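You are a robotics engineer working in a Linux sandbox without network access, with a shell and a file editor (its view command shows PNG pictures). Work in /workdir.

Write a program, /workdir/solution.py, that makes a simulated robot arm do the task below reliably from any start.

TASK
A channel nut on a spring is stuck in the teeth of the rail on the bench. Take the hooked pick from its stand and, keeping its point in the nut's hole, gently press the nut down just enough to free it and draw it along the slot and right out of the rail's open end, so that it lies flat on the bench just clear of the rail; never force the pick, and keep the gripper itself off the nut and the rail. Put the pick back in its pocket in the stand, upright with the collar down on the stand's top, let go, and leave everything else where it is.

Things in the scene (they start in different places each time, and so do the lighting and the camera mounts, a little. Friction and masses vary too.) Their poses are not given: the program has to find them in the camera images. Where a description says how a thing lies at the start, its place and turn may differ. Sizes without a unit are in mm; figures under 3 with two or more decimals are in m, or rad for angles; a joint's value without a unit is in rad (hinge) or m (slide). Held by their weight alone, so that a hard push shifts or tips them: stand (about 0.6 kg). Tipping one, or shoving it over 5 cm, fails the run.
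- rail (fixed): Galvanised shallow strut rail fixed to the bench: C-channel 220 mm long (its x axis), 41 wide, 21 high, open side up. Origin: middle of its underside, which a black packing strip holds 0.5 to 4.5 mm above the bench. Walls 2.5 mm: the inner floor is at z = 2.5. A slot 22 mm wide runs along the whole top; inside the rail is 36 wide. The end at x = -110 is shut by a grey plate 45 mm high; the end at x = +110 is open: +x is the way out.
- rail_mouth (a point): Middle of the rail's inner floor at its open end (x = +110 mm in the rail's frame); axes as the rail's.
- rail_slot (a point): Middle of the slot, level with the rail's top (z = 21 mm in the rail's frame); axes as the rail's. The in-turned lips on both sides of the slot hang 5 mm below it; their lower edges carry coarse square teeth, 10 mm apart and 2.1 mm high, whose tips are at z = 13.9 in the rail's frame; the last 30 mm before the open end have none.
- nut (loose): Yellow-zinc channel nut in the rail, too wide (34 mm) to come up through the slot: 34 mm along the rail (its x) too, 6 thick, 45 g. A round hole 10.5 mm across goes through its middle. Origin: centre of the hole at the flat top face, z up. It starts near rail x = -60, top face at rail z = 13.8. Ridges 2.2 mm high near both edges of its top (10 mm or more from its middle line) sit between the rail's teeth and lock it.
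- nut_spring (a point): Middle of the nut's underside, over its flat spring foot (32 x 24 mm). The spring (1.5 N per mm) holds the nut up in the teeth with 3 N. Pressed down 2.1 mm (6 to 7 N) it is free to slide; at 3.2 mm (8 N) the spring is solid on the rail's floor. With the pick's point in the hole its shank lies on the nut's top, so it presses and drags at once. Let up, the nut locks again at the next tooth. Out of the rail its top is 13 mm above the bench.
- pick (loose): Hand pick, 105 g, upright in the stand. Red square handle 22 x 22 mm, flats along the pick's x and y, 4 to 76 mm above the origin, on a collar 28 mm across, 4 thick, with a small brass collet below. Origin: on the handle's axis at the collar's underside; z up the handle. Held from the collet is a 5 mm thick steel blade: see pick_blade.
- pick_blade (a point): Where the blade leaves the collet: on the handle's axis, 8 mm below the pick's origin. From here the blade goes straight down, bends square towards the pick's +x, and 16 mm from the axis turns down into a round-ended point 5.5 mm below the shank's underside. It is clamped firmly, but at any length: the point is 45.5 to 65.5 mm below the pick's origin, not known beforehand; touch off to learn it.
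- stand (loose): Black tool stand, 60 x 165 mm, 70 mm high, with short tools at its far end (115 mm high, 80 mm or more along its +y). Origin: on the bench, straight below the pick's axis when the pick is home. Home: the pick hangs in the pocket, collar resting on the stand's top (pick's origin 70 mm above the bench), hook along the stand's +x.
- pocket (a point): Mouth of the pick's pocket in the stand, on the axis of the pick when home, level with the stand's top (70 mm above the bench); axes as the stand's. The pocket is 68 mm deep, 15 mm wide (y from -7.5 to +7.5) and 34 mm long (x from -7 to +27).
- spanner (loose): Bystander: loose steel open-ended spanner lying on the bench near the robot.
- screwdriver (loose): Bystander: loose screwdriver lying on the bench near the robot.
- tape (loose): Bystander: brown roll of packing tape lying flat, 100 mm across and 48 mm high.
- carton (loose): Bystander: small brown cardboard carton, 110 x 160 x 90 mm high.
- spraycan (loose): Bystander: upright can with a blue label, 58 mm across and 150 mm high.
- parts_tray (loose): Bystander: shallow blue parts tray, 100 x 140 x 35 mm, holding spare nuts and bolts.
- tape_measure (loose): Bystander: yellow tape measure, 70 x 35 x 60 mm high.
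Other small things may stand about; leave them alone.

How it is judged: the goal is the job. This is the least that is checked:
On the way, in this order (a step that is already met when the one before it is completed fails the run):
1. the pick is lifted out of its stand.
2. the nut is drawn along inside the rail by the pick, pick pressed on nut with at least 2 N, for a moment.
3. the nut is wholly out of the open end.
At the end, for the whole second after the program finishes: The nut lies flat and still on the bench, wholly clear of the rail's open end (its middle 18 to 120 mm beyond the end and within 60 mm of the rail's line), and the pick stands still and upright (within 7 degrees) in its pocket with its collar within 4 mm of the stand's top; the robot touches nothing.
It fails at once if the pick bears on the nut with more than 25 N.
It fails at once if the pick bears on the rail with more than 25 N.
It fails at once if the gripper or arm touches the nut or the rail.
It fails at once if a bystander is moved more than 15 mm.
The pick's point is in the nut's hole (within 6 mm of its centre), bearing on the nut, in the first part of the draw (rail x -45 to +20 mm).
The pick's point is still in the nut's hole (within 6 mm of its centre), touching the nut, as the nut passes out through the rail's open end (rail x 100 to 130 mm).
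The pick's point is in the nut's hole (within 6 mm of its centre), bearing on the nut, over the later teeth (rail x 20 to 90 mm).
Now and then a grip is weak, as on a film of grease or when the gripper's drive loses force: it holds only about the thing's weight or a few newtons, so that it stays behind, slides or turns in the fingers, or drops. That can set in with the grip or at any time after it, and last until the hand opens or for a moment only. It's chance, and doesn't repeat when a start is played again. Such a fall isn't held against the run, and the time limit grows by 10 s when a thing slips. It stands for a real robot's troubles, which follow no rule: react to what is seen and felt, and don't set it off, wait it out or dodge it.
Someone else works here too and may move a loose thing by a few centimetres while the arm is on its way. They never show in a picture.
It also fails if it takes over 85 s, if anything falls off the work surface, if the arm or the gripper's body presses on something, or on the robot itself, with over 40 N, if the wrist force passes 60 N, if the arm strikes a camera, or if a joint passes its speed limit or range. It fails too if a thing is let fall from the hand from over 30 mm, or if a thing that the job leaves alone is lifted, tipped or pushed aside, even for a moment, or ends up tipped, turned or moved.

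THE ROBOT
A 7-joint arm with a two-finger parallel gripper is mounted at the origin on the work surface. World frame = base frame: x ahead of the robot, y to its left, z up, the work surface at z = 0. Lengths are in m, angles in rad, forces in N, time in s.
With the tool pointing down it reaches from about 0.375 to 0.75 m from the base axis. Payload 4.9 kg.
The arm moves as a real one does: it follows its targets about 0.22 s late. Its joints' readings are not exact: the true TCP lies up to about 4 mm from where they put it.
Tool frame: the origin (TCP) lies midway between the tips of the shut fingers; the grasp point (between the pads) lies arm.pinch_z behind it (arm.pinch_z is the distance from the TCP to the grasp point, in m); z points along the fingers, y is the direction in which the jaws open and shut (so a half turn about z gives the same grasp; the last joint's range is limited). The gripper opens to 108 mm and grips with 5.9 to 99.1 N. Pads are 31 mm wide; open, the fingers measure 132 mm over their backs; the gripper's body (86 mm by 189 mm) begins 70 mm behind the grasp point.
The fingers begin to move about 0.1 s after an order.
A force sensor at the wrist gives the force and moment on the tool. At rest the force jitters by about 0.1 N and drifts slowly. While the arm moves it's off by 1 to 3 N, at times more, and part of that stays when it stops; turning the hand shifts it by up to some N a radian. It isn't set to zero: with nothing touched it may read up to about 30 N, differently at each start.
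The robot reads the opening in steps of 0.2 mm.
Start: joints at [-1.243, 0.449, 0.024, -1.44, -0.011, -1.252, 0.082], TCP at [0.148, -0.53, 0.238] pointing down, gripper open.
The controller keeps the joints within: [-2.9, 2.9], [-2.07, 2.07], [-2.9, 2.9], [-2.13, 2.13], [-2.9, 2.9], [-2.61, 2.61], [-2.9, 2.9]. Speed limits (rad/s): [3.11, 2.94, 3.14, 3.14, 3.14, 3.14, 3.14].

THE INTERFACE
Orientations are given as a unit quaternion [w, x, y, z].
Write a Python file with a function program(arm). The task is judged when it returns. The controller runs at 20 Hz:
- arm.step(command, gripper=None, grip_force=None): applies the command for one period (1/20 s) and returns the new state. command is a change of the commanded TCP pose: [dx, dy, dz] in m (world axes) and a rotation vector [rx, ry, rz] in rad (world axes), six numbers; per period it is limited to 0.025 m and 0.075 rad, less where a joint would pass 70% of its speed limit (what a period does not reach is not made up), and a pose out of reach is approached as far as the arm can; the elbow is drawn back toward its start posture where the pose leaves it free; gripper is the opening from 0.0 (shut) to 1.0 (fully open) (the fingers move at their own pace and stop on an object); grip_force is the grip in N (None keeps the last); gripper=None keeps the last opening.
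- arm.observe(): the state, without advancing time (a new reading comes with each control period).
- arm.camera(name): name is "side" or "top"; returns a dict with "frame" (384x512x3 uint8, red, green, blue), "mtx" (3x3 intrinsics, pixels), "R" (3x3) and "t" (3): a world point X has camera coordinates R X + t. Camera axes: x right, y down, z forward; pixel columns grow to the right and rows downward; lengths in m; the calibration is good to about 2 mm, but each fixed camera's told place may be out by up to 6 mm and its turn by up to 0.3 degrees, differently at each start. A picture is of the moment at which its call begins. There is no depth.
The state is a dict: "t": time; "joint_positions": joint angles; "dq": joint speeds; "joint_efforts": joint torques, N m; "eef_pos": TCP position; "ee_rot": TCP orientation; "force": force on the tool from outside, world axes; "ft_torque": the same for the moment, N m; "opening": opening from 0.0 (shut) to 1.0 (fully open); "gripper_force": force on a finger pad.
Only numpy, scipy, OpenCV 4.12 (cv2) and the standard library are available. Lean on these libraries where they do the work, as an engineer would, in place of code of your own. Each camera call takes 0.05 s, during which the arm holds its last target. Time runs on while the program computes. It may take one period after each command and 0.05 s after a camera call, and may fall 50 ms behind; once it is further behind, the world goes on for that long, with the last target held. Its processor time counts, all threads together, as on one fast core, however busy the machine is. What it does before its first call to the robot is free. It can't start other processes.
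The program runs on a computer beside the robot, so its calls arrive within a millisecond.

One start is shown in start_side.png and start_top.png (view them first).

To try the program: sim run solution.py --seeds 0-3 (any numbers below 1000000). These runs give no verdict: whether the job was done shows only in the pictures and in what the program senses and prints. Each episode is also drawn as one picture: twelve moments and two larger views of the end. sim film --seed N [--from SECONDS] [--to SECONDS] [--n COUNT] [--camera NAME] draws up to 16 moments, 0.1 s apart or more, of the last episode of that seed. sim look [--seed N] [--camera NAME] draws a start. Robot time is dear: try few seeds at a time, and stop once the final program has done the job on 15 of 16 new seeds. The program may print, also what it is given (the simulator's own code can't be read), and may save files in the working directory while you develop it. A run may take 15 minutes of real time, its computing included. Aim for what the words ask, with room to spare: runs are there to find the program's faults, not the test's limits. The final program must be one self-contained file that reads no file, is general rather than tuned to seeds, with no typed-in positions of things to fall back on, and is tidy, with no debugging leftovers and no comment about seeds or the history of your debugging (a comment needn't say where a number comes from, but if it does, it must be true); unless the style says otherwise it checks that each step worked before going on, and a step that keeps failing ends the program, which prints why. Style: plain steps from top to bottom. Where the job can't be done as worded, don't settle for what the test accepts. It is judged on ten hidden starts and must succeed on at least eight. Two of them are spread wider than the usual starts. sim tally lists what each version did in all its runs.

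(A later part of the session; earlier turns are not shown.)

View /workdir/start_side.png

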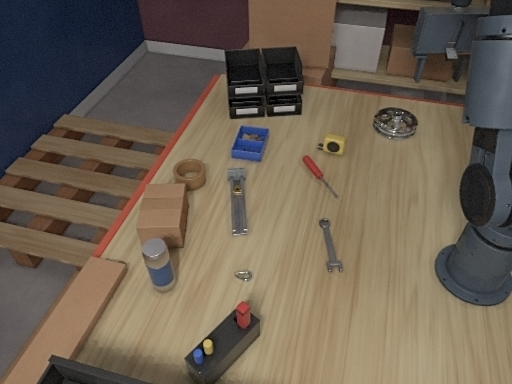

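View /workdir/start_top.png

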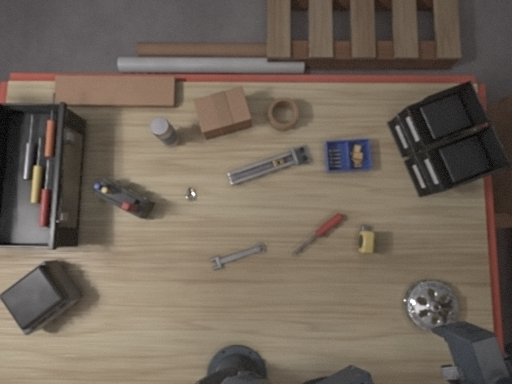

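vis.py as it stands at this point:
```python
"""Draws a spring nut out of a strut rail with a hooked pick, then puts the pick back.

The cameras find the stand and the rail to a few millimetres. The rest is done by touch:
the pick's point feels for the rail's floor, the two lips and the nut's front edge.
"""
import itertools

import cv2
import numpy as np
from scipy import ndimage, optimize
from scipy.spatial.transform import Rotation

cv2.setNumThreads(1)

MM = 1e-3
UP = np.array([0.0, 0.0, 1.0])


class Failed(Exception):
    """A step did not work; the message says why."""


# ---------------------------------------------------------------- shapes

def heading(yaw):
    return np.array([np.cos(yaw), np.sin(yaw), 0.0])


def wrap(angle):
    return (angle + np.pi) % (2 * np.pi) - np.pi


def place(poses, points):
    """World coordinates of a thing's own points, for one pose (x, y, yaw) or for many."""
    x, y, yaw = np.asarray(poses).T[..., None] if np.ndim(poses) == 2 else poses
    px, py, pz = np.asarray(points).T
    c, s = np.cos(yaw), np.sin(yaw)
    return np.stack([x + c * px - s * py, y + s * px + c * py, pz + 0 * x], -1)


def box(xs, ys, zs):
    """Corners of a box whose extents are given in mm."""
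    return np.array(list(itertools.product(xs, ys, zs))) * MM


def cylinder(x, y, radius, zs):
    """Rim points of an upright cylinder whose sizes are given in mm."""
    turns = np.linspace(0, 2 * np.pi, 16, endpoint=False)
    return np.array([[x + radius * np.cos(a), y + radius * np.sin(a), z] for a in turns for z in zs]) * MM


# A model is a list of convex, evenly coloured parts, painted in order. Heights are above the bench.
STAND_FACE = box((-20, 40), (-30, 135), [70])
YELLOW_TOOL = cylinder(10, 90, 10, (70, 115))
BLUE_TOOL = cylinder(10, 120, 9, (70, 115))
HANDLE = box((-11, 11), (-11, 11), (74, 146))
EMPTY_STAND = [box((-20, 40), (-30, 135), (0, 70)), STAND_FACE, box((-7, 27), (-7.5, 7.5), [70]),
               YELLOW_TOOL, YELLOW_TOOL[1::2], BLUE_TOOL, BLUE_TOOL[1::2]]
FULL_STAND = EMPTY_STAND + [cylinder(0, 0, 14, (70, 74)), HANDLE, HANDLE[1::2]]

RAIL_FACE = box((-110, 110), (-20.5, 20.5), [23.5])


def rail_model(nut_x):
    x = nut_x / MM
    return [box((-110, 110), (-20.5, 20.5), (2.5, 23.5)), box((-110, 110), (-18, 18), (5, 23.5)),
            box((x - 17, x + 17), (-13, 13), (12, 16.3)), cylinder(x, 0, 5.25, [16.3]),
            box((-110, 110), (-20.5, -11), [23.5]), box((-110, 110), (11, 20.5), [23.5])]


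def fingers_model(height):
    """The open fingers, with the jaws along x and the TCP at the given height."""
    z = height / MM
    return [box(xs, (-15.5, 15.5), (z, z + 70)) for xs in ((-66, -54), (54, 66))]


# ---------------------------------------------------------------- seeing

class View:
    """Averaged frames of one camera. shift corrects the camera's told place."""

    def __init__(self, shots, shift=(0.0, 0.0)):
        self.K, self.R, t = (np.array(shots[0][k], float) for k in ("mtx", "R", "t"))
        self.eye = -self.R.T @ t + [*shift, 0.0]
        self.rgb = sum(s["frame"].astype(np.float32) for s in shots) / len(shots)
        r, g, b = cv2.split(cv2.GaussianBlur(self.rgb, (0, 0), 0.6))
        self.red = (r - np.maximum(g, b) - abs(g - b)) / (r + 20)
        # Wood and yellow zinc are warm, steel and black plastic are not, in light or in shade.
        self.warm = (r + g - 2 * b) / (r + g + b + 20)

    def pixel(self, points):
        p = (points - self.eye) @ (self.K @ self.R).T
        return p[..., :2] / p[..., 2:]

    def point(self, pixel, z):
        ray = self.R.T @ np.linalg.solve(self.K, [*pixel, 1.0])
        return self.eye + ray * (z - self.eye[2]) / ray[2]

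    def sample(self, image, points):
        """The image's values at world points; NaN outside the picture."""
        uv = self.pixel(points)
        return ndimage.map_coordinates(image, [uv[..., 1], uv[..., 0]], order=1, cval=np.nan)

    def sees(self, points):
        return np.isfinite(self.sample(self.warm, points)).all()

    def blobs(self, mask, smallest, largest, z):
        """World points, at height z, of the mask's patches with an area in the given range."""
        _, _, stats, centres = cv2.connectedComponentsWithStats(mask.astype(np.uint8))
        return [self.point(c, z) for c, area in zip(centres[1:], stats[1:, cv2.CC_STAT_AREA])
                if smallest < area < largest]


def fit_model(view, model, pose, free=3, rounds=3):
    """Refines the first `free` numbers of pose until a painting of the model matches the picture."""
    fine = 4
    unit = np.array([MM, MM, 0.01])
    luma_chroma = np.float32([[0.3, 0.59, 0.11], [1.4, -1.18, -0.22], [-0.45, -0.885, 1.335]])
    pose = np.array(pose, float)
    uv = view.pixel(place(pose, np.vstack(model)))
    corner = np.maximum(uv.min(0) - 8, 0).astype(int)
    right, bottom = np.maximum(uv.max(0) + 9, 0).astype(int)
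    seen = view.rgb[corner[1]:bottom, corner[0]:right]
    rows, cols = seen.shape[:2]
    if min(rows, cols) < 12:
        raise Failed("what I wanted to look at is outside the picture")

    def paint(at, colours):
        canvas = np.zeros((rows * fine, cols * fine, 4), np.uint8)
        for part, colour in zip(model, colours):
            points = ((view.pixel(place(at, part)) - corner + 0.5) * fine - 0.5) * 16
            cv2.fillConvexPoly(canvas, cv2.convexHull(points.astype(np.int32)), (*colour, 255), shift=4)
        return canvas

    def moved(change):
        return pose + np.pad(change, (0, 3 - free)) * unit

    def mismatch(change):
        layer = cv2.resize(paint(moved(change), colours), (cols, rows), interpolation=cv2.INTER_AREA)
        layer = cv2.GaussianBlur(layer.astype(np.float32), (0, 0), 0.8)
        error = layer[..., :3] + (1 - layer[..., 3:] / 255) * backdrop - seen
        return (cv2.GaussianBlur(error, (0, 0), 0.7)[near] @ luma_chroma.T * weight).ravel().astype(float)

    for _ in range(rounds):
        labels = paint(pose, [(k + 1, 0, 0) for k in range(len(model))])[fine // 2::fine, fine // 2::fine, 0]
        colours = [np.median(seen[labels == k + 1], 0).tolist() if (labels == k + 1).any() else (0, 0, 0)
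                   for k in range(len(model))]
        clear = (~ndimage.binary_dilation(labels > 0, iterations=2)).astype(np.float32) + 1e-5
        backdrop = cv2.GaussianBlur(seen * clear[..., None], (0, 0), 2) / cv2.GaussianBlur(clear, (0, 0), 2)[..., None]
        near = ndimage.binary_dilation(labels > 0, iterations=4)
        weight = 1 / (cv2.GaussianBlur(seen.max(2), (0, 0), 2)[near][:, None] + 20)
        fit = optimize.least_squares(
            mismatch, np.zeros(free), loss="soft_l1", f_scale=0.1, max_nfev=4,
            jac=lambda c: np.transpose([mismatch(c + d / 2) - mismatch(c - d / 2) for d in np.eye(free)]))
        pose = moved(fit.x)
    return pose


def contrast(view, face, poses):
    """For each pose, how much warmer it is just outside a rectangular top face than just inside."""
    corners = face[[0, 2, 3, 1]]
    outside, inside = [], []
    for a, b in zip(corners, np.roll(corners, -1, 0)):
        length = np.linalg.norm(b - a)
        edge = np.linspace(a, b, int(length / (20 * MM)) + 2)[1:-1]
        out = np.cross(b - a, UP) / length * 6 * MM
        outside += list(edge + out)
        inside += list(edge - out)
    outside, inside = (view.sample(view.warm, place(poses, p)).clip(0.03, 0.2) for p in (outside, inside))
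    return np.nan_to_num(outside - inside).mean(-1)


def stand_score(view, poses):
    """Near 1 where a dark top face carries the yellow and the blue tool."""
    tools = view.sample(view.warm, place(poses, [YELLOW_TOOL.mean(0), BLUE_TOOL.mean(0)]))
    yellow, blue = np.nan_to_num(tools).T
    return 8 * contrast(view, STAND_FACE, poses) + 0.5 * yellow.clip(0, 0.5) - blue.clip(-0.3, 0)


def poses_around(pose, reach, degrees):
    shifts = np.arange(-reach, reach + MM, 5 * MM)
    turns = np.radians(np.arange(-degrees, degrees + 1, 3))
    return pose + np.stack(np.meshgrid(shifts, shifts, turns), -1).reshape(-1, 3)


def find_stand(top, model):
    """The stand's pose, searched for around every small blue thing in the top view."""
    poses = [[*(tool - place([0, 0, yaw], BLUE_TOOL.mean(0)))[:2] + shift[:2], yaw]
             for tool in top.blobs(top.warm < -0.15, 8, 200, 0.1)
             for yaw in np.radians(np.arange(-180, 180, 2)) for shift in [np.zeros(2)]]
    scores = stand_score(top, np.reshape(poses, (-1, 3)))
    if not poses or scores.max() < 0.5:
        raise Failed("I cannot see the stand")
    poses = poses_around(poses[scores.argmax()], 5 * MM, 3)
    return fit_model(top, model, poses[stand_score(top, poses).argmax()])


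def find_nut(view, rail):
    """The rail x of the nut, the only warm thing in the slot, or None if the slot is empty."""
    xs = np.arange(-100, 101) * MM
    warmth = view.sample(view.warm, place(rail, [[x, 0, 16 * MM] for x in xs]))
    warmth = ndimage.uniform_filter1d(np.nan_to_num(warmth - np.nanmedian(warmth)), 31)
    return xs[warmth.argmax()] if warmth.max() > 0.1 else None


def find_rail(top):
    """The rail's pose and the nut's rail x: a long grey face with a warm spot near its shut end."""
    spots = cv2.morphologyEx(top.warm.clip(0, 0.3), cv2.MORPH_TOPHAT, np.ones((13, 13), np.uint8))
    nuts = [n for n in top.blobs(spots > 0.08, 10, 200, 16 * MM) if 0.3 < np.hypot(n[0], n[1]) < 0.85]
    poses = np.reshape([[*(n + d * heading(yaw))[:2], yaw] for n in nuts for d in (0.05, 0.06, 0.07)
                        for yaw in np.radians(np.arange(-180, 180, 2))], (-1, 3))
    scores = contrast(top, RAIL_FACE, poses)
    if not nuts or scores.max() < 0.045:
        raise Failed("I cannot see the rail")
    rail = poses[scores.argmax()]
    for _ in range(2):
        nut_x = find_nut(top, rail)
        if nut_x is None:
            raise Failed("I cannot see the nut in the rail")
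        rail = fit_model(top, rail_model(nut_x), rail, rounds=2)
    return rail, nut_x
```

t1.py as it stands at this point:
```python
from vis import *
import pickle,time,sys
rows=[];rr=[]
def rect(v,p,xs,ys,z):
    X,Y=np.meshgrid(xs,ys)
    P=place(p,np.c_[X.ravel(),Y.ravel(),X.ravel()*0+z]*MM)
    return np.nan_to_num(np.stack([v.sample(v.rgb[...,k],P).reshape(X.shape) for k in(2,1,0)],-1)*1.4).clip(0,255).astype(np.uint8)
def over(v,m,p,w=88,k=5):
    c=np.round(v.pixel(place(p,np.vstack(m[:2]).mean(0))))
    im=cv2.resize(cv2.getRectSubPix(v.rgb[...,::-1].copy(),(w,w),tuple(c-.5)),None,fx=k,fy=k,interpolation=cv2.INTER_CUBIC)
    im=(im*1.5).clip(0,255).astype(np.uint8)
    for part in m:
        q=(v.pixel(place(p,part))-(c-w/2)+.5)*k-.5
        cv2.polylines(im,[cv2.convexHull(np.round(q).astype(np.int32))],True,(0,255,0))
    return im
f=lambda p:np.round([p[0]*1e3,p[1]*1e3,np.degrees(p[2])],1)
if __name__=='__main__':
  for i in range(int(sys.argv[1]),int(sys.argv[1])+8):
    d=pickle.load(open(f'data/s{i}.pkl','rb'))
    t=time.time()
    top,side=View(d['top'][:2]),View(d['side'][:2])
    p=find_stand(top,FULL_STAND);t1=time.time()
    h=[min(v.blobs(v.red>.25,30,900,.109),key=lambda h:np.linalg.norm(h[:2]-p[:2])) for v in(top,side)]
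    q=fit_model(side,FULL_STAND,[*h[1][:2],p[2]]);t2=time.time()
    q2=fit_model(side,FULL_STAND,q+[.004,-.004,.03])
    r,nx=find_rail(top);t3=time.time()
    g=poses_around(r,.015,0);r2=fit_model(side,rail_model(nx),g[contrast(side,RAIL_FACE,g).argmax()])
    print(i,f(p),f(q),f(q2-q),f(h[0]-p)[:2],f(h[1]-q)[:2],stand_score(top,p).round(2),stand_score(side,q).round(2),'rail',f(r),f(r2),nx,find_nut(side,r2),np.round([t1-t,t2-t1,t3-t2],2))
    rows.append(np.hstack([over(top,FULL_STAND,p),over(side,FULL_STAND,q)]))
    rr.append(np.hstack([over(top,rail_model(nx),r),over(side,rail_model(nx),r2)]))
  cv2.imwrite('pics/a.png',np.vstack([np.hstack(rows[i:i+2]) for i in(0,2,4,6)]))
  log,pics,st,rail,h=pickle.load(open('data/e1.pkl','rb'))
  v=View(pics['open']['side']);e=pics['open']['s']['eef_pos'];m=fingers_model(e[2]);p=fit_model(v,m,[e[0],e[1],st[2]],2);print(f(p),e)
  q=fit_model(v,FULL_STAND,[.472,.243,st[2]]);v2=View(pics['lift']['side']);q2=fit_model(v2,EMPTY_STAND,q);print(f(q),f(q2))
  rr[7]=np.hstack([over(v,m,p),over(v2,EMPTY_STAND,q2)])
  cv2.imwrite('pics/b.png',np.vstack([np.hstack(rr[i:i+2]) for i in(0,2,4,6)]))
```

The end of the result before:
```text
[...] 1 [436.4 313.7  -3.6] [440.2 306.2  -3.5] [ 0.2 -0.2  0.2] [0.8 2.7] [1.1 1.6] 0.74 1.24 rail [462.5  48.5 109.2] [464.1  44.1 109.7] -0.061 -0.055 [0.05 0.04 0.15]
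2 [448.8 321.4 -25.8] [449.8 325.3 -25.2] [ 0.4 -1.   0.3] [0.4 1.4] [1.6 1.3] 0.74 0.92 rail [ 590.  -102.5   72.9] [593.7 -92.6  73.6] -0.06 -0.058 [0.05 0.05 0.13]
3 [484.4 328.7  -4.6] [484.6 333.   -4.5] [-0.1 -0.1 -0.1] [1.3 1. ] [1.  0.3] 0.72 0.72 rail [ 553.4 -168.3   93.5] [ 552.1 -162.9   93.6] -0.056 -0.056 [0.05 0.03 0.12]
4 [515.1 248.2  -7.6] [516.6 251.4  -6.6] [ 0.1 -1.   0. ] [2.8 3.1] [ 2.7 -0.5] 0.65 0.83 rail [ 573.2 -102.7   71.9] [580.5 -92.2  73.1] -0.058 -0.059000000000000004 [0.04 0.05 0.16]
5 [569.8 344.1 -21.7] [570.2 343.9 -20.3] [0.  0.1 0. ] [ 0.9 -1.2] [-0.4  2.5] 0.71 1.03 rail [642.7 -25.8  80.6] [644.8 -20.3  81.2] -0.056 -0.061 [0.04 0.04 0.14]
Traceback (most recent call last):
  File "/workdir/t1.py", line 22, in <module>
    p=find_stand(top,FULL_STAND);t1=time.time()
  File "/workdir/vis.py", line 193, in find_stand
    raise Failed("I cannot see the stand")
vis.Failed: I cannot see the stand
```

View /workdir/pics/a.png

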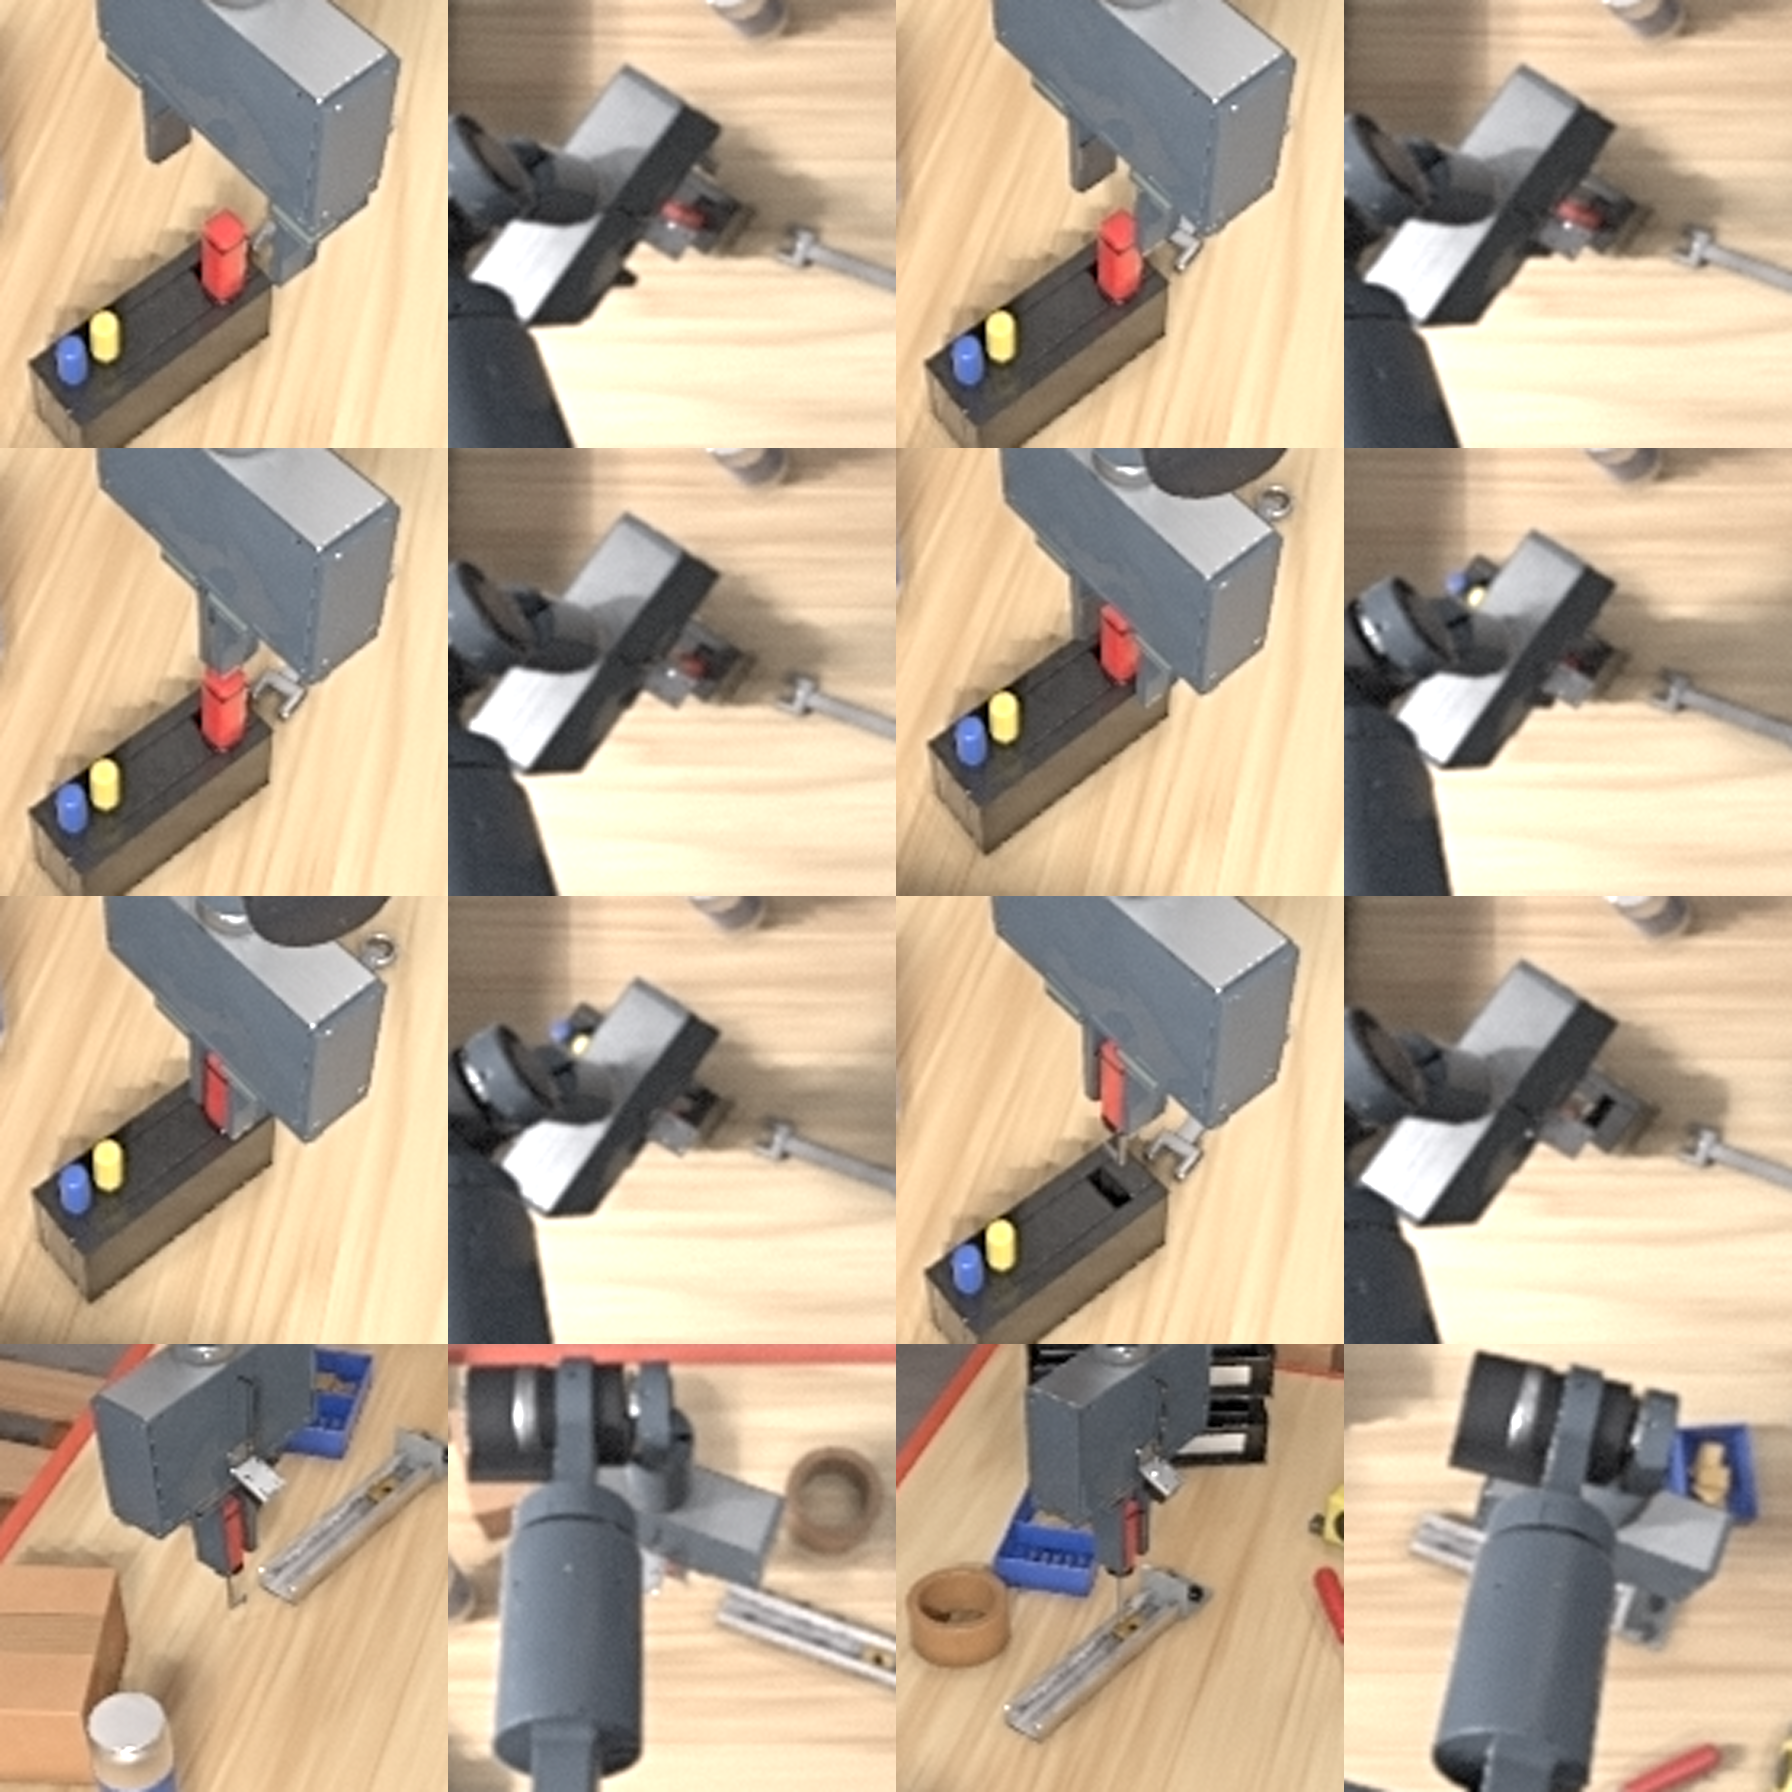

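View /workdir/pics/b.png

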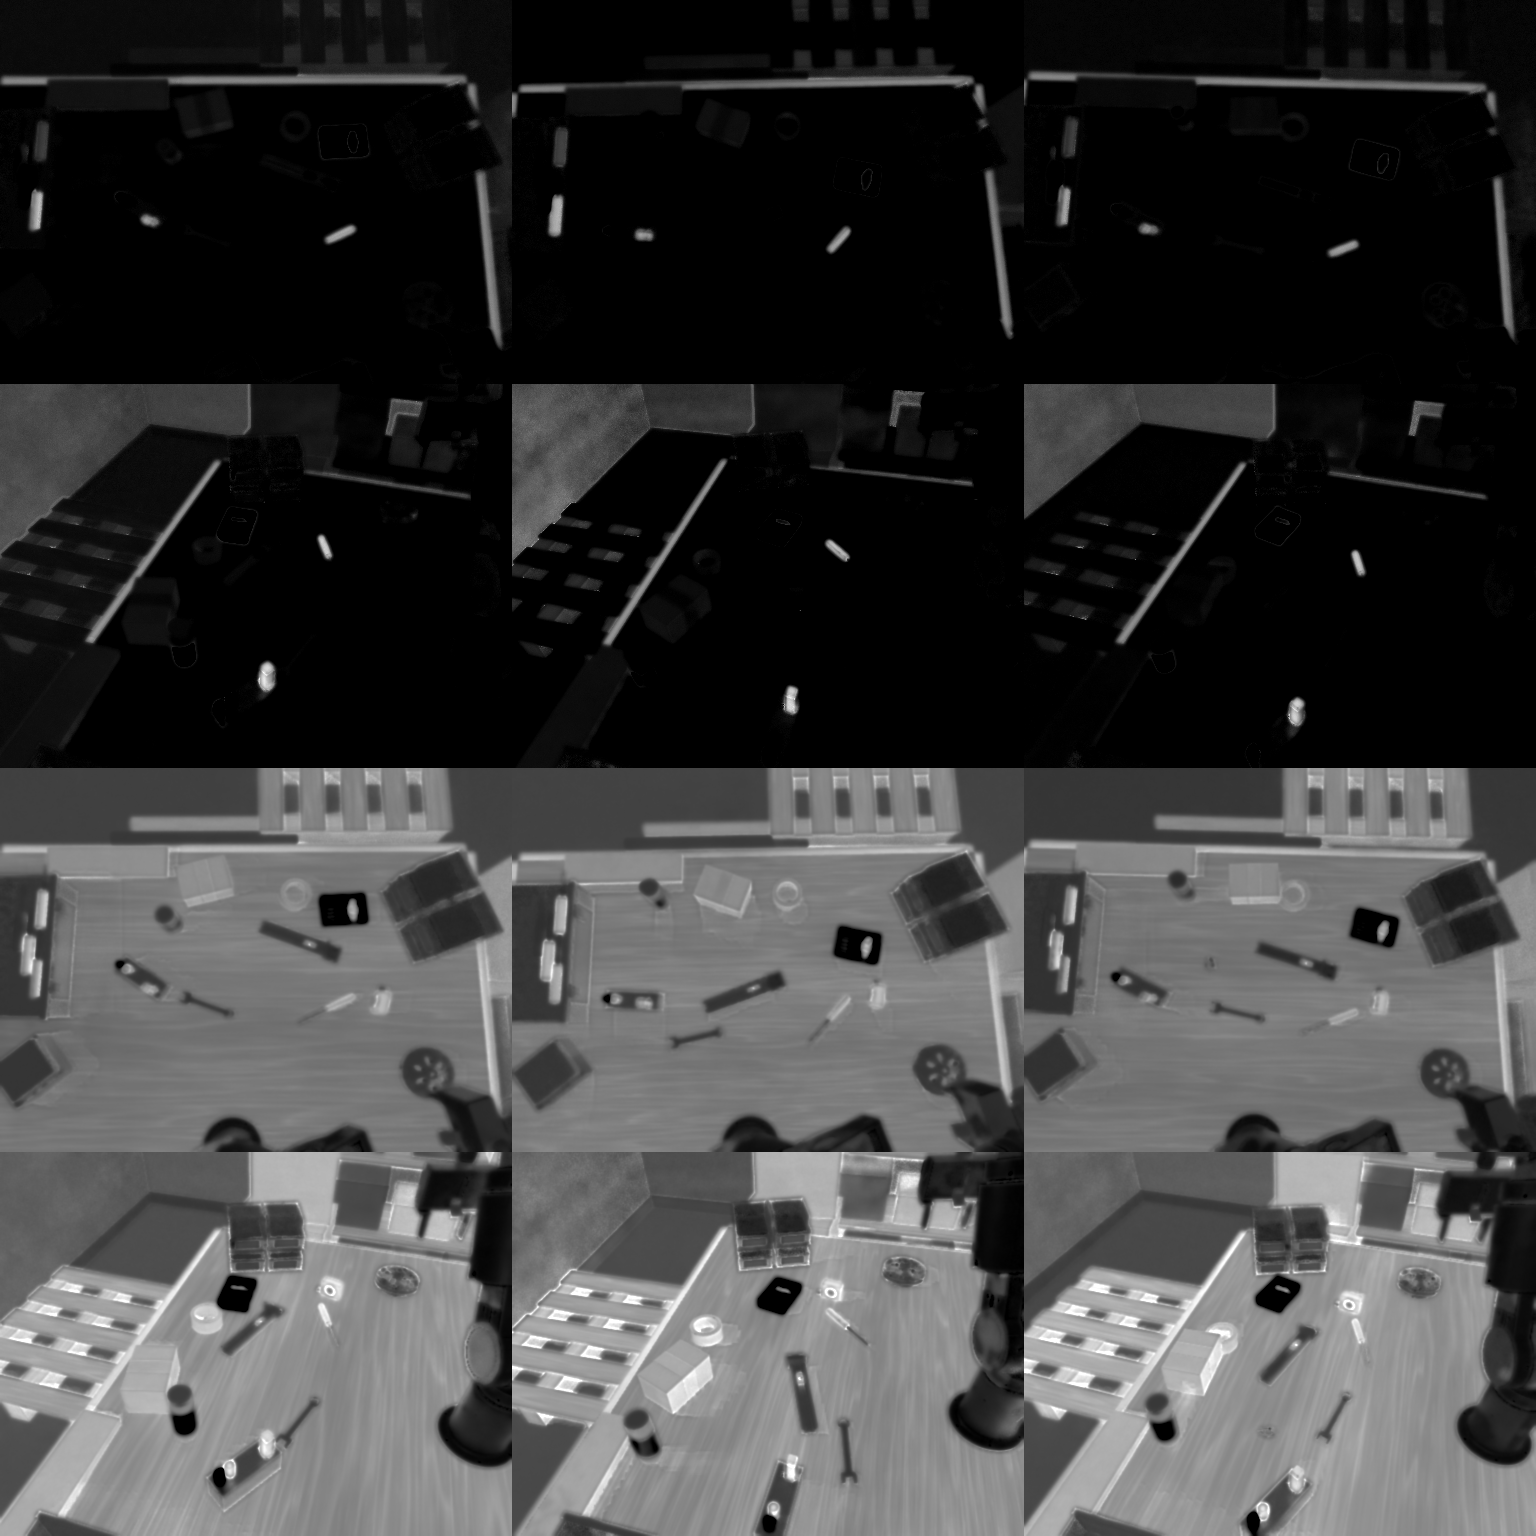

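```bash
cd /workdir; python3 - <<'E'
s=open('vis.py').read()
a=s.index('def contrast(');b=s.index('def find_nut')
s=s[:a]+'''def contrast(view, image, face, poses):
    """For each pose, how much higher the image is just outside a rectangular top face than just inside."""
    corners = face[[0, 2, 3, 1]]
    outside, inside = [], []
    for a, b in zip(corners, np.roll(corners, -1, 0)):
        length = np.linalg.norm(b - a)
        edge = np.linspace(a, b, int(length / (20 * MM)) + 2)[1:-1]
        out = np.cross(b - a, UP) / length * 6 * MM
        outside += list(edge + out)
        inside += list(edge - out)
    rise = view.sample(image, place(poses, outside)) - view.sample(image, place(poses, inside))
    return np.nan_to_num(rise).mean(-1)


def rail_score(view, poses):
    """About 1 for a long grey face on the wood."""
    return 14 * contrast(view, view.warm.clip(0.03, 0.2), RAIL_FACE, poses)


def stand_score(view, poses):
    """About 1 or more for a black face on the wood that carries a yellow and a blue tool."""
    wood = 6 * view.warm.clip(0.03, 0.2) + 0.5 * np.log(view.rgb[..., 1] + 20)
    tools = [YELLOW_TOOL[1::2].mean(0) - 8 * MM * UP, BLUE_TOOL[1::2].mean(0) - 8 * MM * UP]
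    yellow, blue = np.nan_to_num(view.sample(view.warm, place(poses, tools)) - 0.1).T
    return contrast(view, wood, STAND_FACE, poses) + yellow.clip(0, 0.25) - blue.clip(-0.25, 0)


def poses_around(pose, reach, degrees):
    shifts = np.arange(-reach, reach + MM, 5 * MM)
    turns = np.radians(np.arange(-degrees, degrees + 1, 3))
    return pose + np.stack(np.meshgrid(shifts, shifts, turns), -1).reshape(-1, 3)


def poses_at_warm_spots(view, point):
    """All poses that put the given point of a thing on a small warm spot within the arm's reach."""
    spots = cv2.morphologyEx(view.warm.clip(0, 0.4), cv2.MORPH_TOPHAT, np.ones((13, 13), np.uint8))
    spots = cv2.GaussianBlur(spots, (0, 0), 2)
    rows, cols = np.nonzero((spots > 0.05) & (spots == cv2.dilate(spots, np.ones((9, 9), np.uint8))))
    yaws = np.radians(np.arange(-180, 180, 2))
    offsets = place(np.outer(yaws, UP), [point])[:, 0]
    poses = [np.column_stack([(spot - offsets)[:, :2], yaws])
             for spot in (view.point(pixel, point[2]) for pixel in zip(cols, rows))
             if 0.3 < np.hypot(spot[0], spot[1]) < 0.9]
    if not poses:
        raise Failed("I cannot make anything out on the bench")
    return np.vstack(poses)


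def best_pose(view, score, poses):
    return poses[score(view, poses).argmax()]


def find_stand(top, model):
    """The stand's pose in the top view."""
    stand = best_pose(top, stand_score, poses_at_warm_spots(top, YELLOW_TOOL.mean(0)))
    stand = fit_model(top, model, best_pose(top, stand_score, poses_around(stand, 10 * MM, 6)))
    if stand_score(top, stand) < 0.6:
        raise Failed("I cannot see the stand")
    return stand


'''+s[b:]
a=s.index('    spots = cv2.morphologyEx(top.warm');b=s.index('    for _ in range(2):\n        nut_x')
s=s[:a]+'''    rail = best_pose(top, rail_score, poses_at_warm_spots(top, np.array([-60, 0, 16]) * MM))
    rail = best_pose(top, rail_score, poses_around(rail, 5 * MM, 3))
    if rail_score(top, rail) < 0.6:
        raise Failed("I cannot see the rail")
'''+s[b:]
open('vis.py','w').write(s)
s=open('t1.py').read()
s=s.replace("    rows.append(","""    for sc,pt,pp in((stand_score,YELLOW_TOOL.mean(0),p),(rail_score,np.array([-60,0,16])*MM,r)):
        P=poses_at_warm_spots(top,pt);S=sc(top,P);far=(np.linalg.norm(P[:,:2]-pp[:2],axis=1)>.04)|(abs(wrap(P[:,2]-pp[2]))>.4);print('     ',len(P)//180,S.max().round(2),S[far].max().round(2),end='')
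    print()
    rows.append(""")
open('t1.py','w').write(s)
E
OMP_NUM_THREADS=1 python3 t1.py 0
```

View /workdir/pics/a.png

View /workdir/pics/b.png

```text
Traceback (most recent call last):
  File "/workdir/t1.py", line 27, in <module>
    g=poses_around(r,.015,0);r2=fit_model(side,rail_model(nx),g[contrast(side,RAIL_FACE,g).argmax()])
                                                                ~~~~~~~~^^^^^^^^^^^^^^^^^^
TypeError: contrast() missing 1 required positional argument: 'poses'
```

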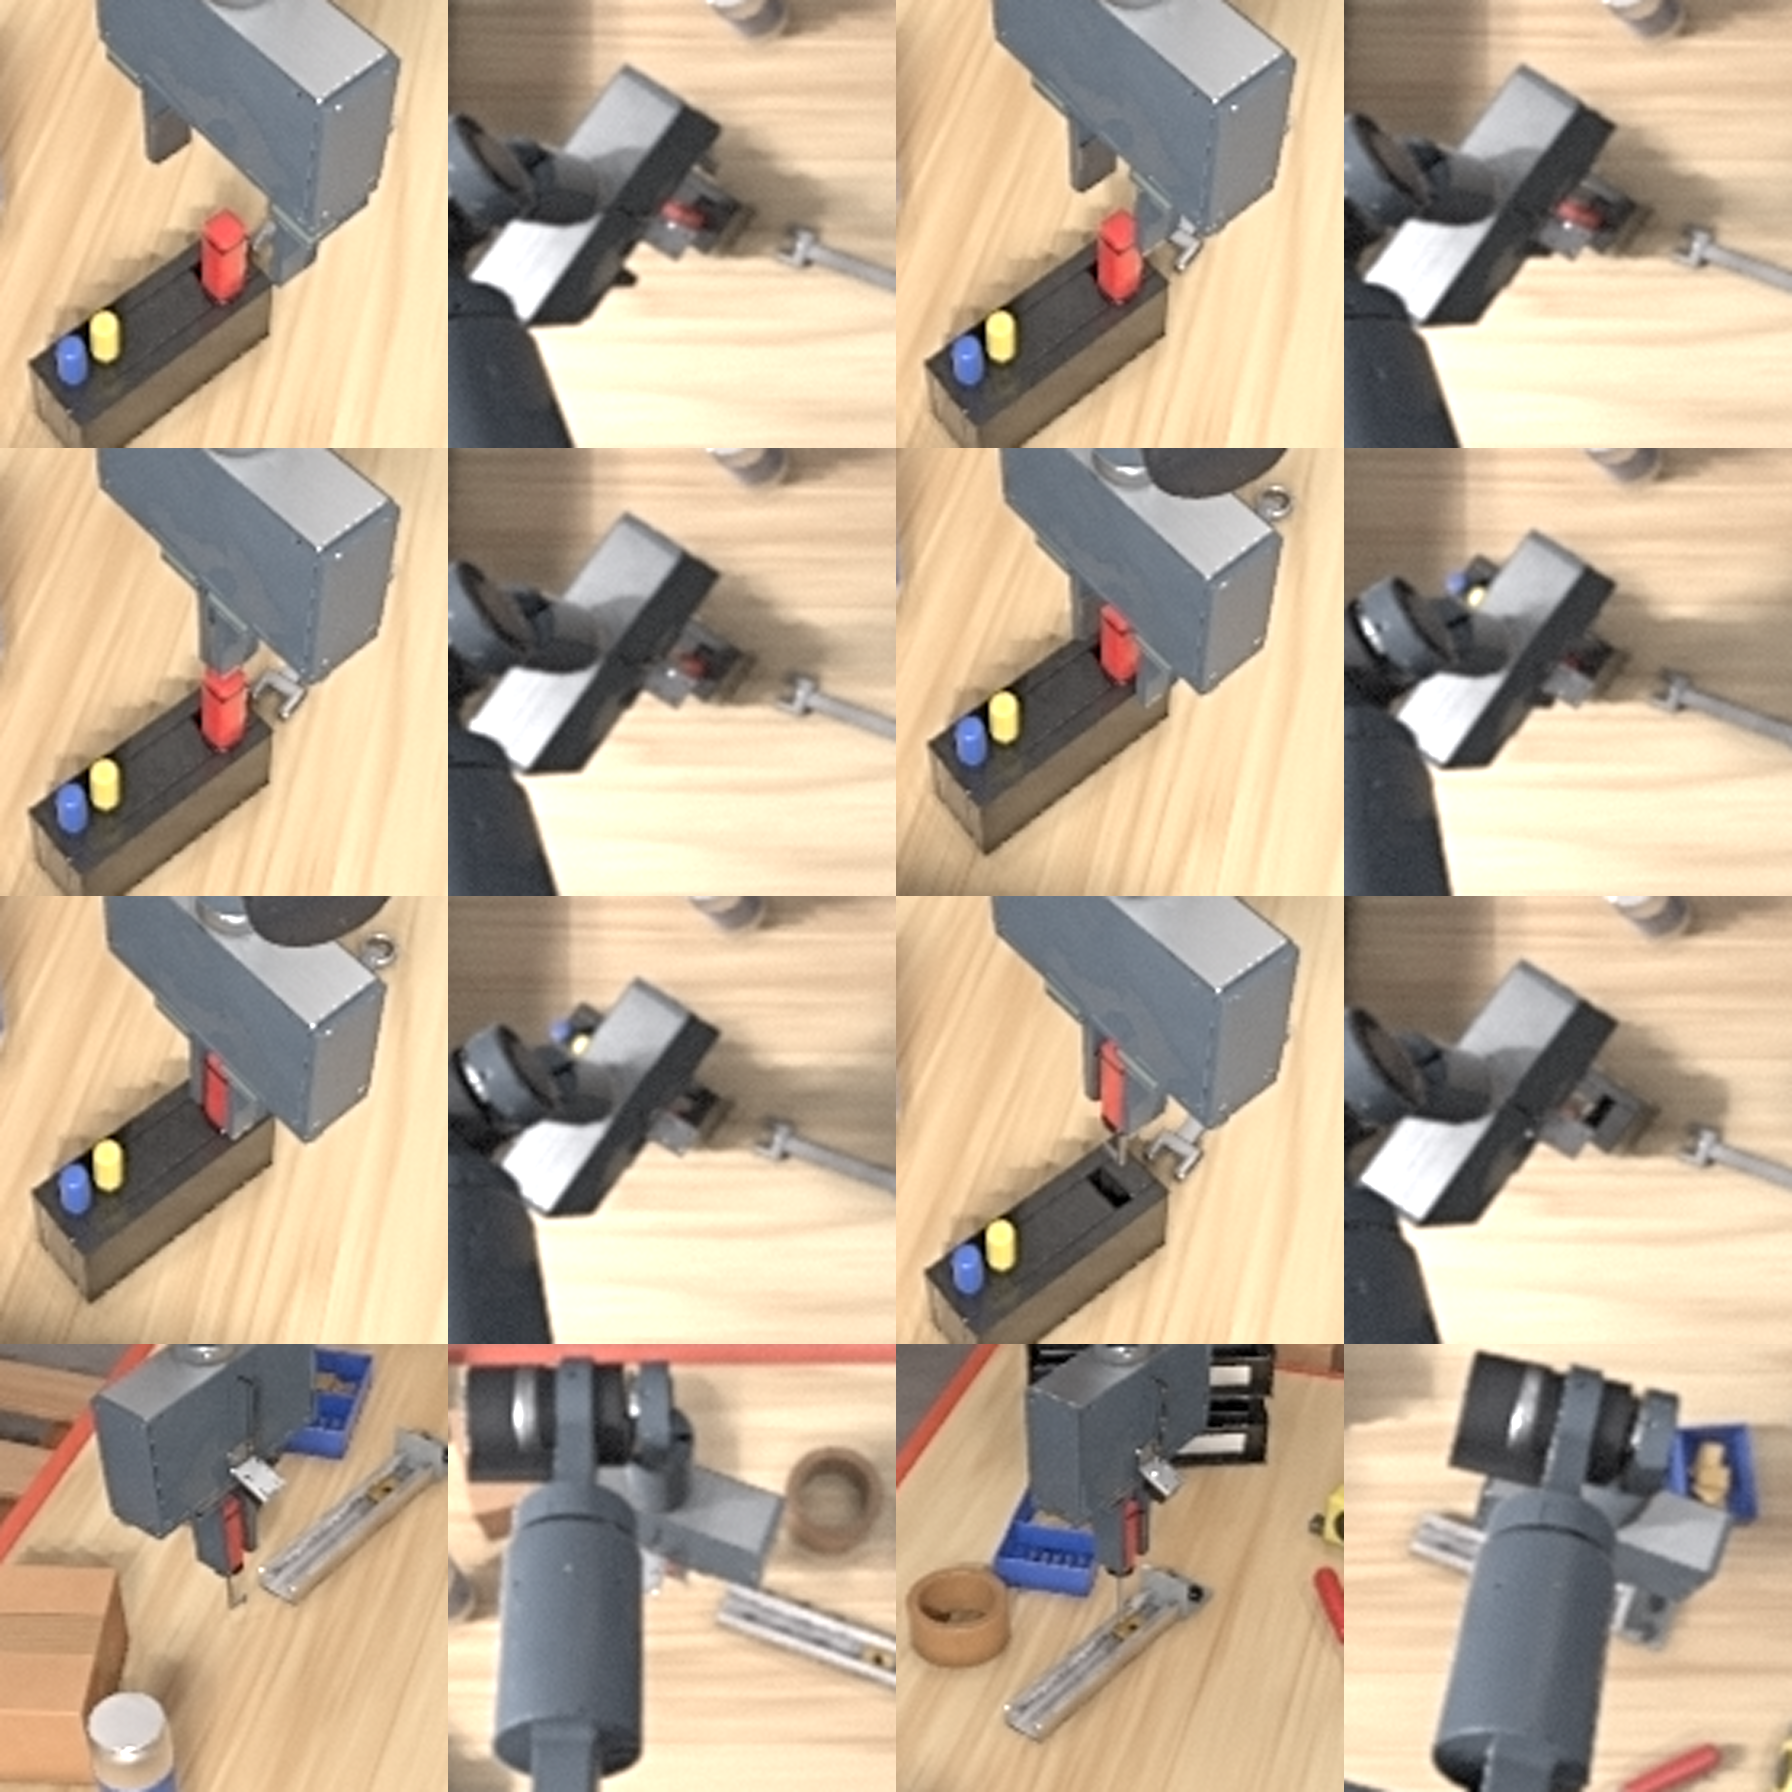

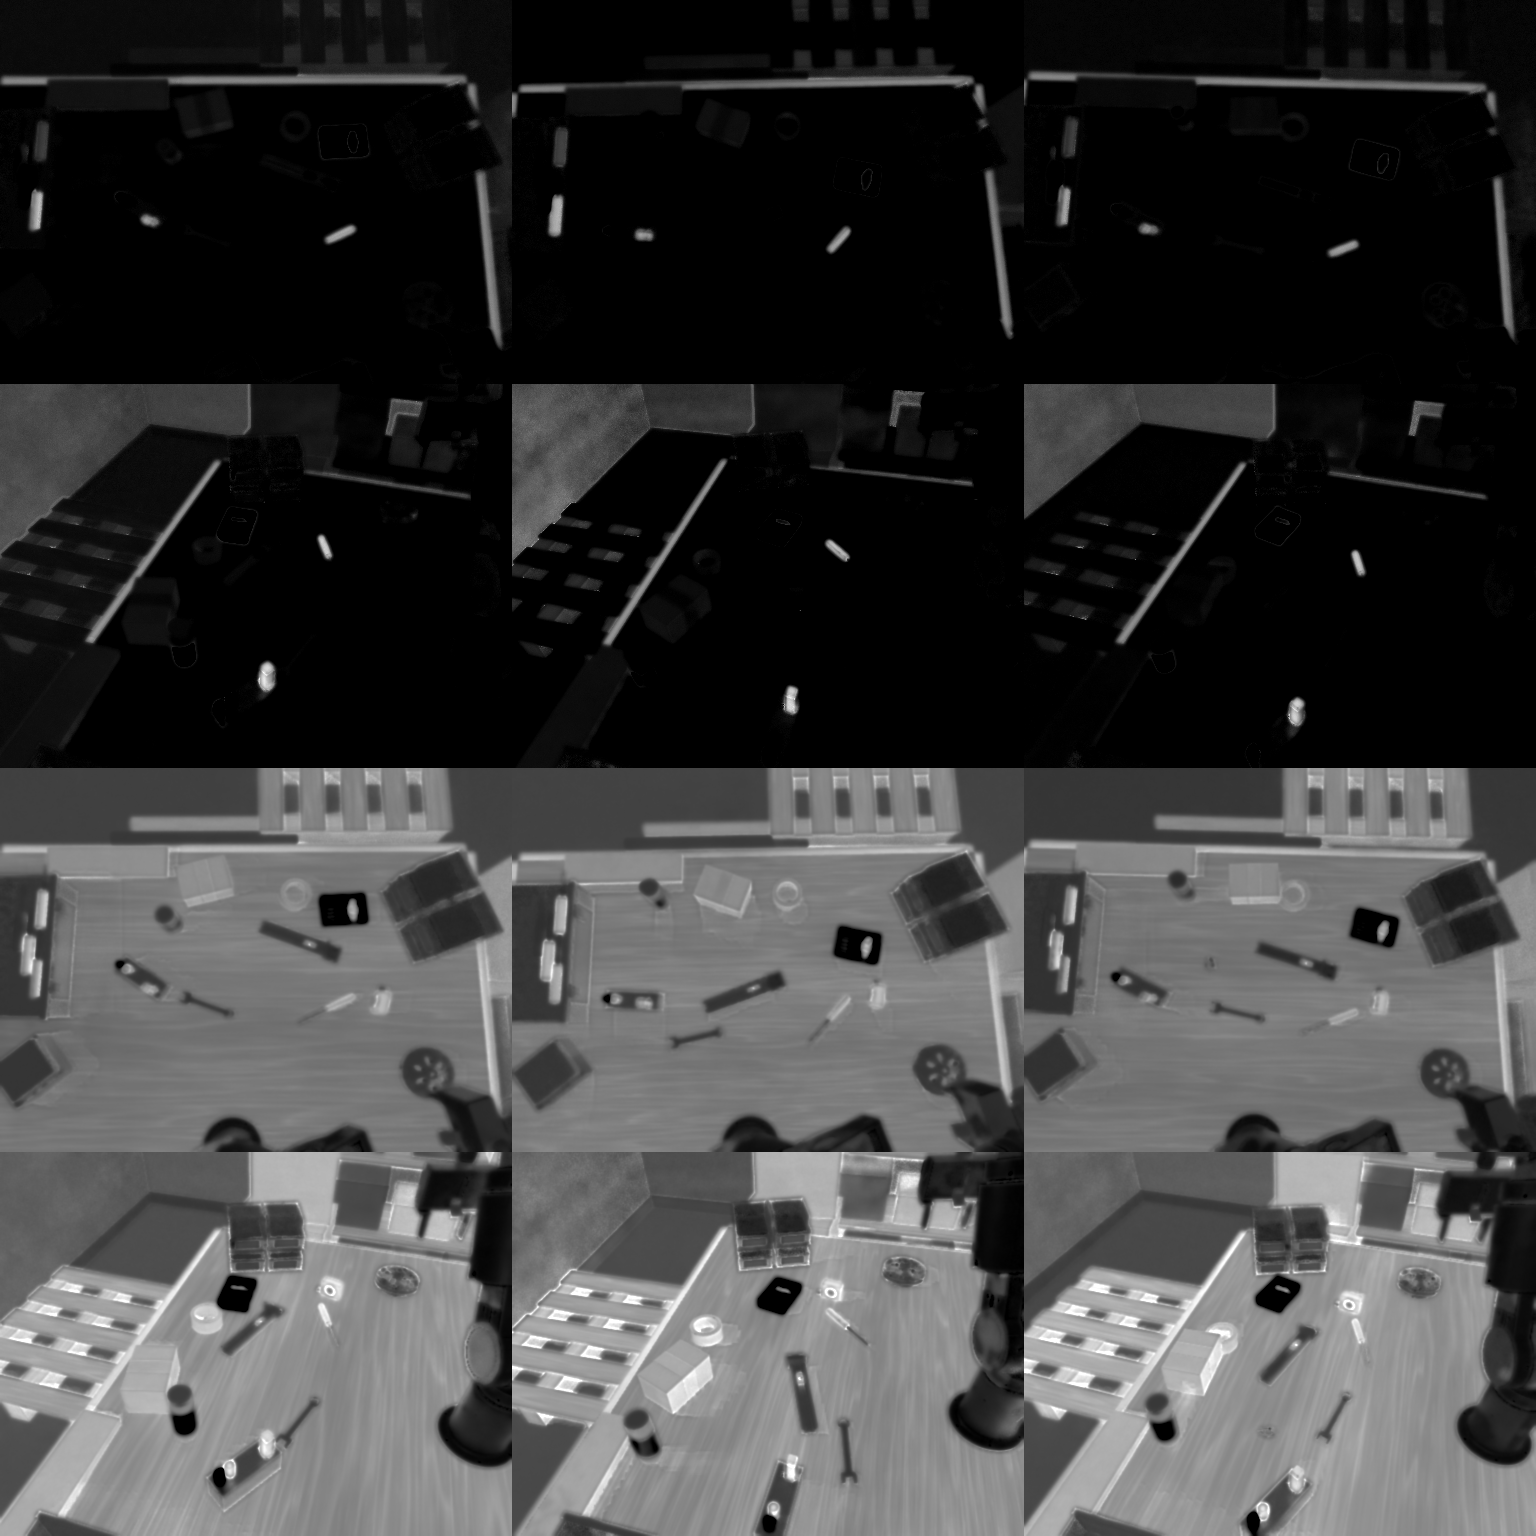

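```bash
cd /workdir; rm pics/a.png pics/b.png; sed -i 's/contrast(side,RAIL_FACE,g)/rail_score(side,g)/' t1.py; OMP_NUM_THREADS=1 python3 t1.py 0
```

```text
0 [481.3 240.9 -34.3] [472.5 241.9 -34.1] [ 0.2 -1.2  0.2] [1.2 1.3] [0.7 2.9] 0.8 1.13 rail [ 647.2 -195.    69.4] [ 643.5 -182.7   69.8] -0.056 -0.055 [0.06 0.04 0.1 ]
      27 0.79 0.52      26 1.05 0.55
1 [436.4 313.7  -3.6] [440.3 306.2  -3.4] [ 0.1 -0.2  0.1] [0.8 2.6] [1.  1.5] 0.9 1.29 rail [462.6  48.  109.2] [464.1  43.8 109.7] -0.06 -0.055 [0.06 0.04 0.09]
      34 0.83 0.6      29 1.06 0.58
2 [448.5 320.  -25.9] [449.9 325.3 -25.1] [-0.  -0.2 -0.1] [0.7 2.8] [1.5 1.3] 0.73 1.05 rail [ 590.4 -101.8   72. ] [593.3 -93.2  73.4] -0.061 -0.057 [0.06 0.04 0.08]
      28 0.72 0.53      26 0.9 0.47
3 [484.5 328.6  -4.6] [484.6 333.   -4.5] [ 0.1 -0.8  0. ] [1.2 1. ] [1.  0.3] 0.67 0.82 rail [ 553.2 -167.4   93.5] [ 552.  -160.9   93.8] -0.059000000000000004 -0.058 [0.05 0.03 0.09]
      26 0.7 0.55      22 1.06 0.56
4 [515.1 247.5  -7.4] [516.6 251.4  -6.5] [ 0.  -1.1 -0.1] [2.8 3.8] [ 2.7 -0.5] 0.79 0.99 rail [ 573.5 -102.5   72. ] [580.9 -92.7  73.3] -0.058 -0.058 [0.05 0.04 0.1 ]
      28 0.81 0.56      25 1.09 0.59
5 [569.9 343.7 -21.6] [570.  344.4 -20.5] [ 0.1 -0.5  0. ] [ 0.8 -0.8] [-0.2  2.1] 0.71 1.01 rail [642.8 -25.2  80.6] [644.9 -20.1  81.2] -0.058 -0.062 [0.06 0.04 0.09]
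      29 0.73 0.51      25 0.88 0.48
6 [517.9 161.7  -8.7] [520.7 166.4  -8.9] [ 0.2 -1.   0. ] [2.4 5.9] [0.1 4.1] 0.73 1.06 rail [488.9 -49.   98.7] [491.5 -40.1  98.3] -0.057 -0.057 [0.05 0.04 0.08]
      29 0.67 0.49      24 0.97 0.54
7 [510.9 230.6 -18.2] [514.  236.5 -18.2] [-0.2 -0.2 -0.2] [1.  2.9] [0.2 2.8] 0.81 1.14 rail [647.5 -85.9  78.8] [653.9 -77.7  78.9] -0.058 -0.059000000000000004 [0.06 0.05 0.09]
      30 0.81 0.58      26 1.04 0.59
[472.7 238.1 -33.9] [0.47569436 0.24083772 0.16540233]
[472.7 241.1 -33.8] [472.4 242.  -34.2]
```

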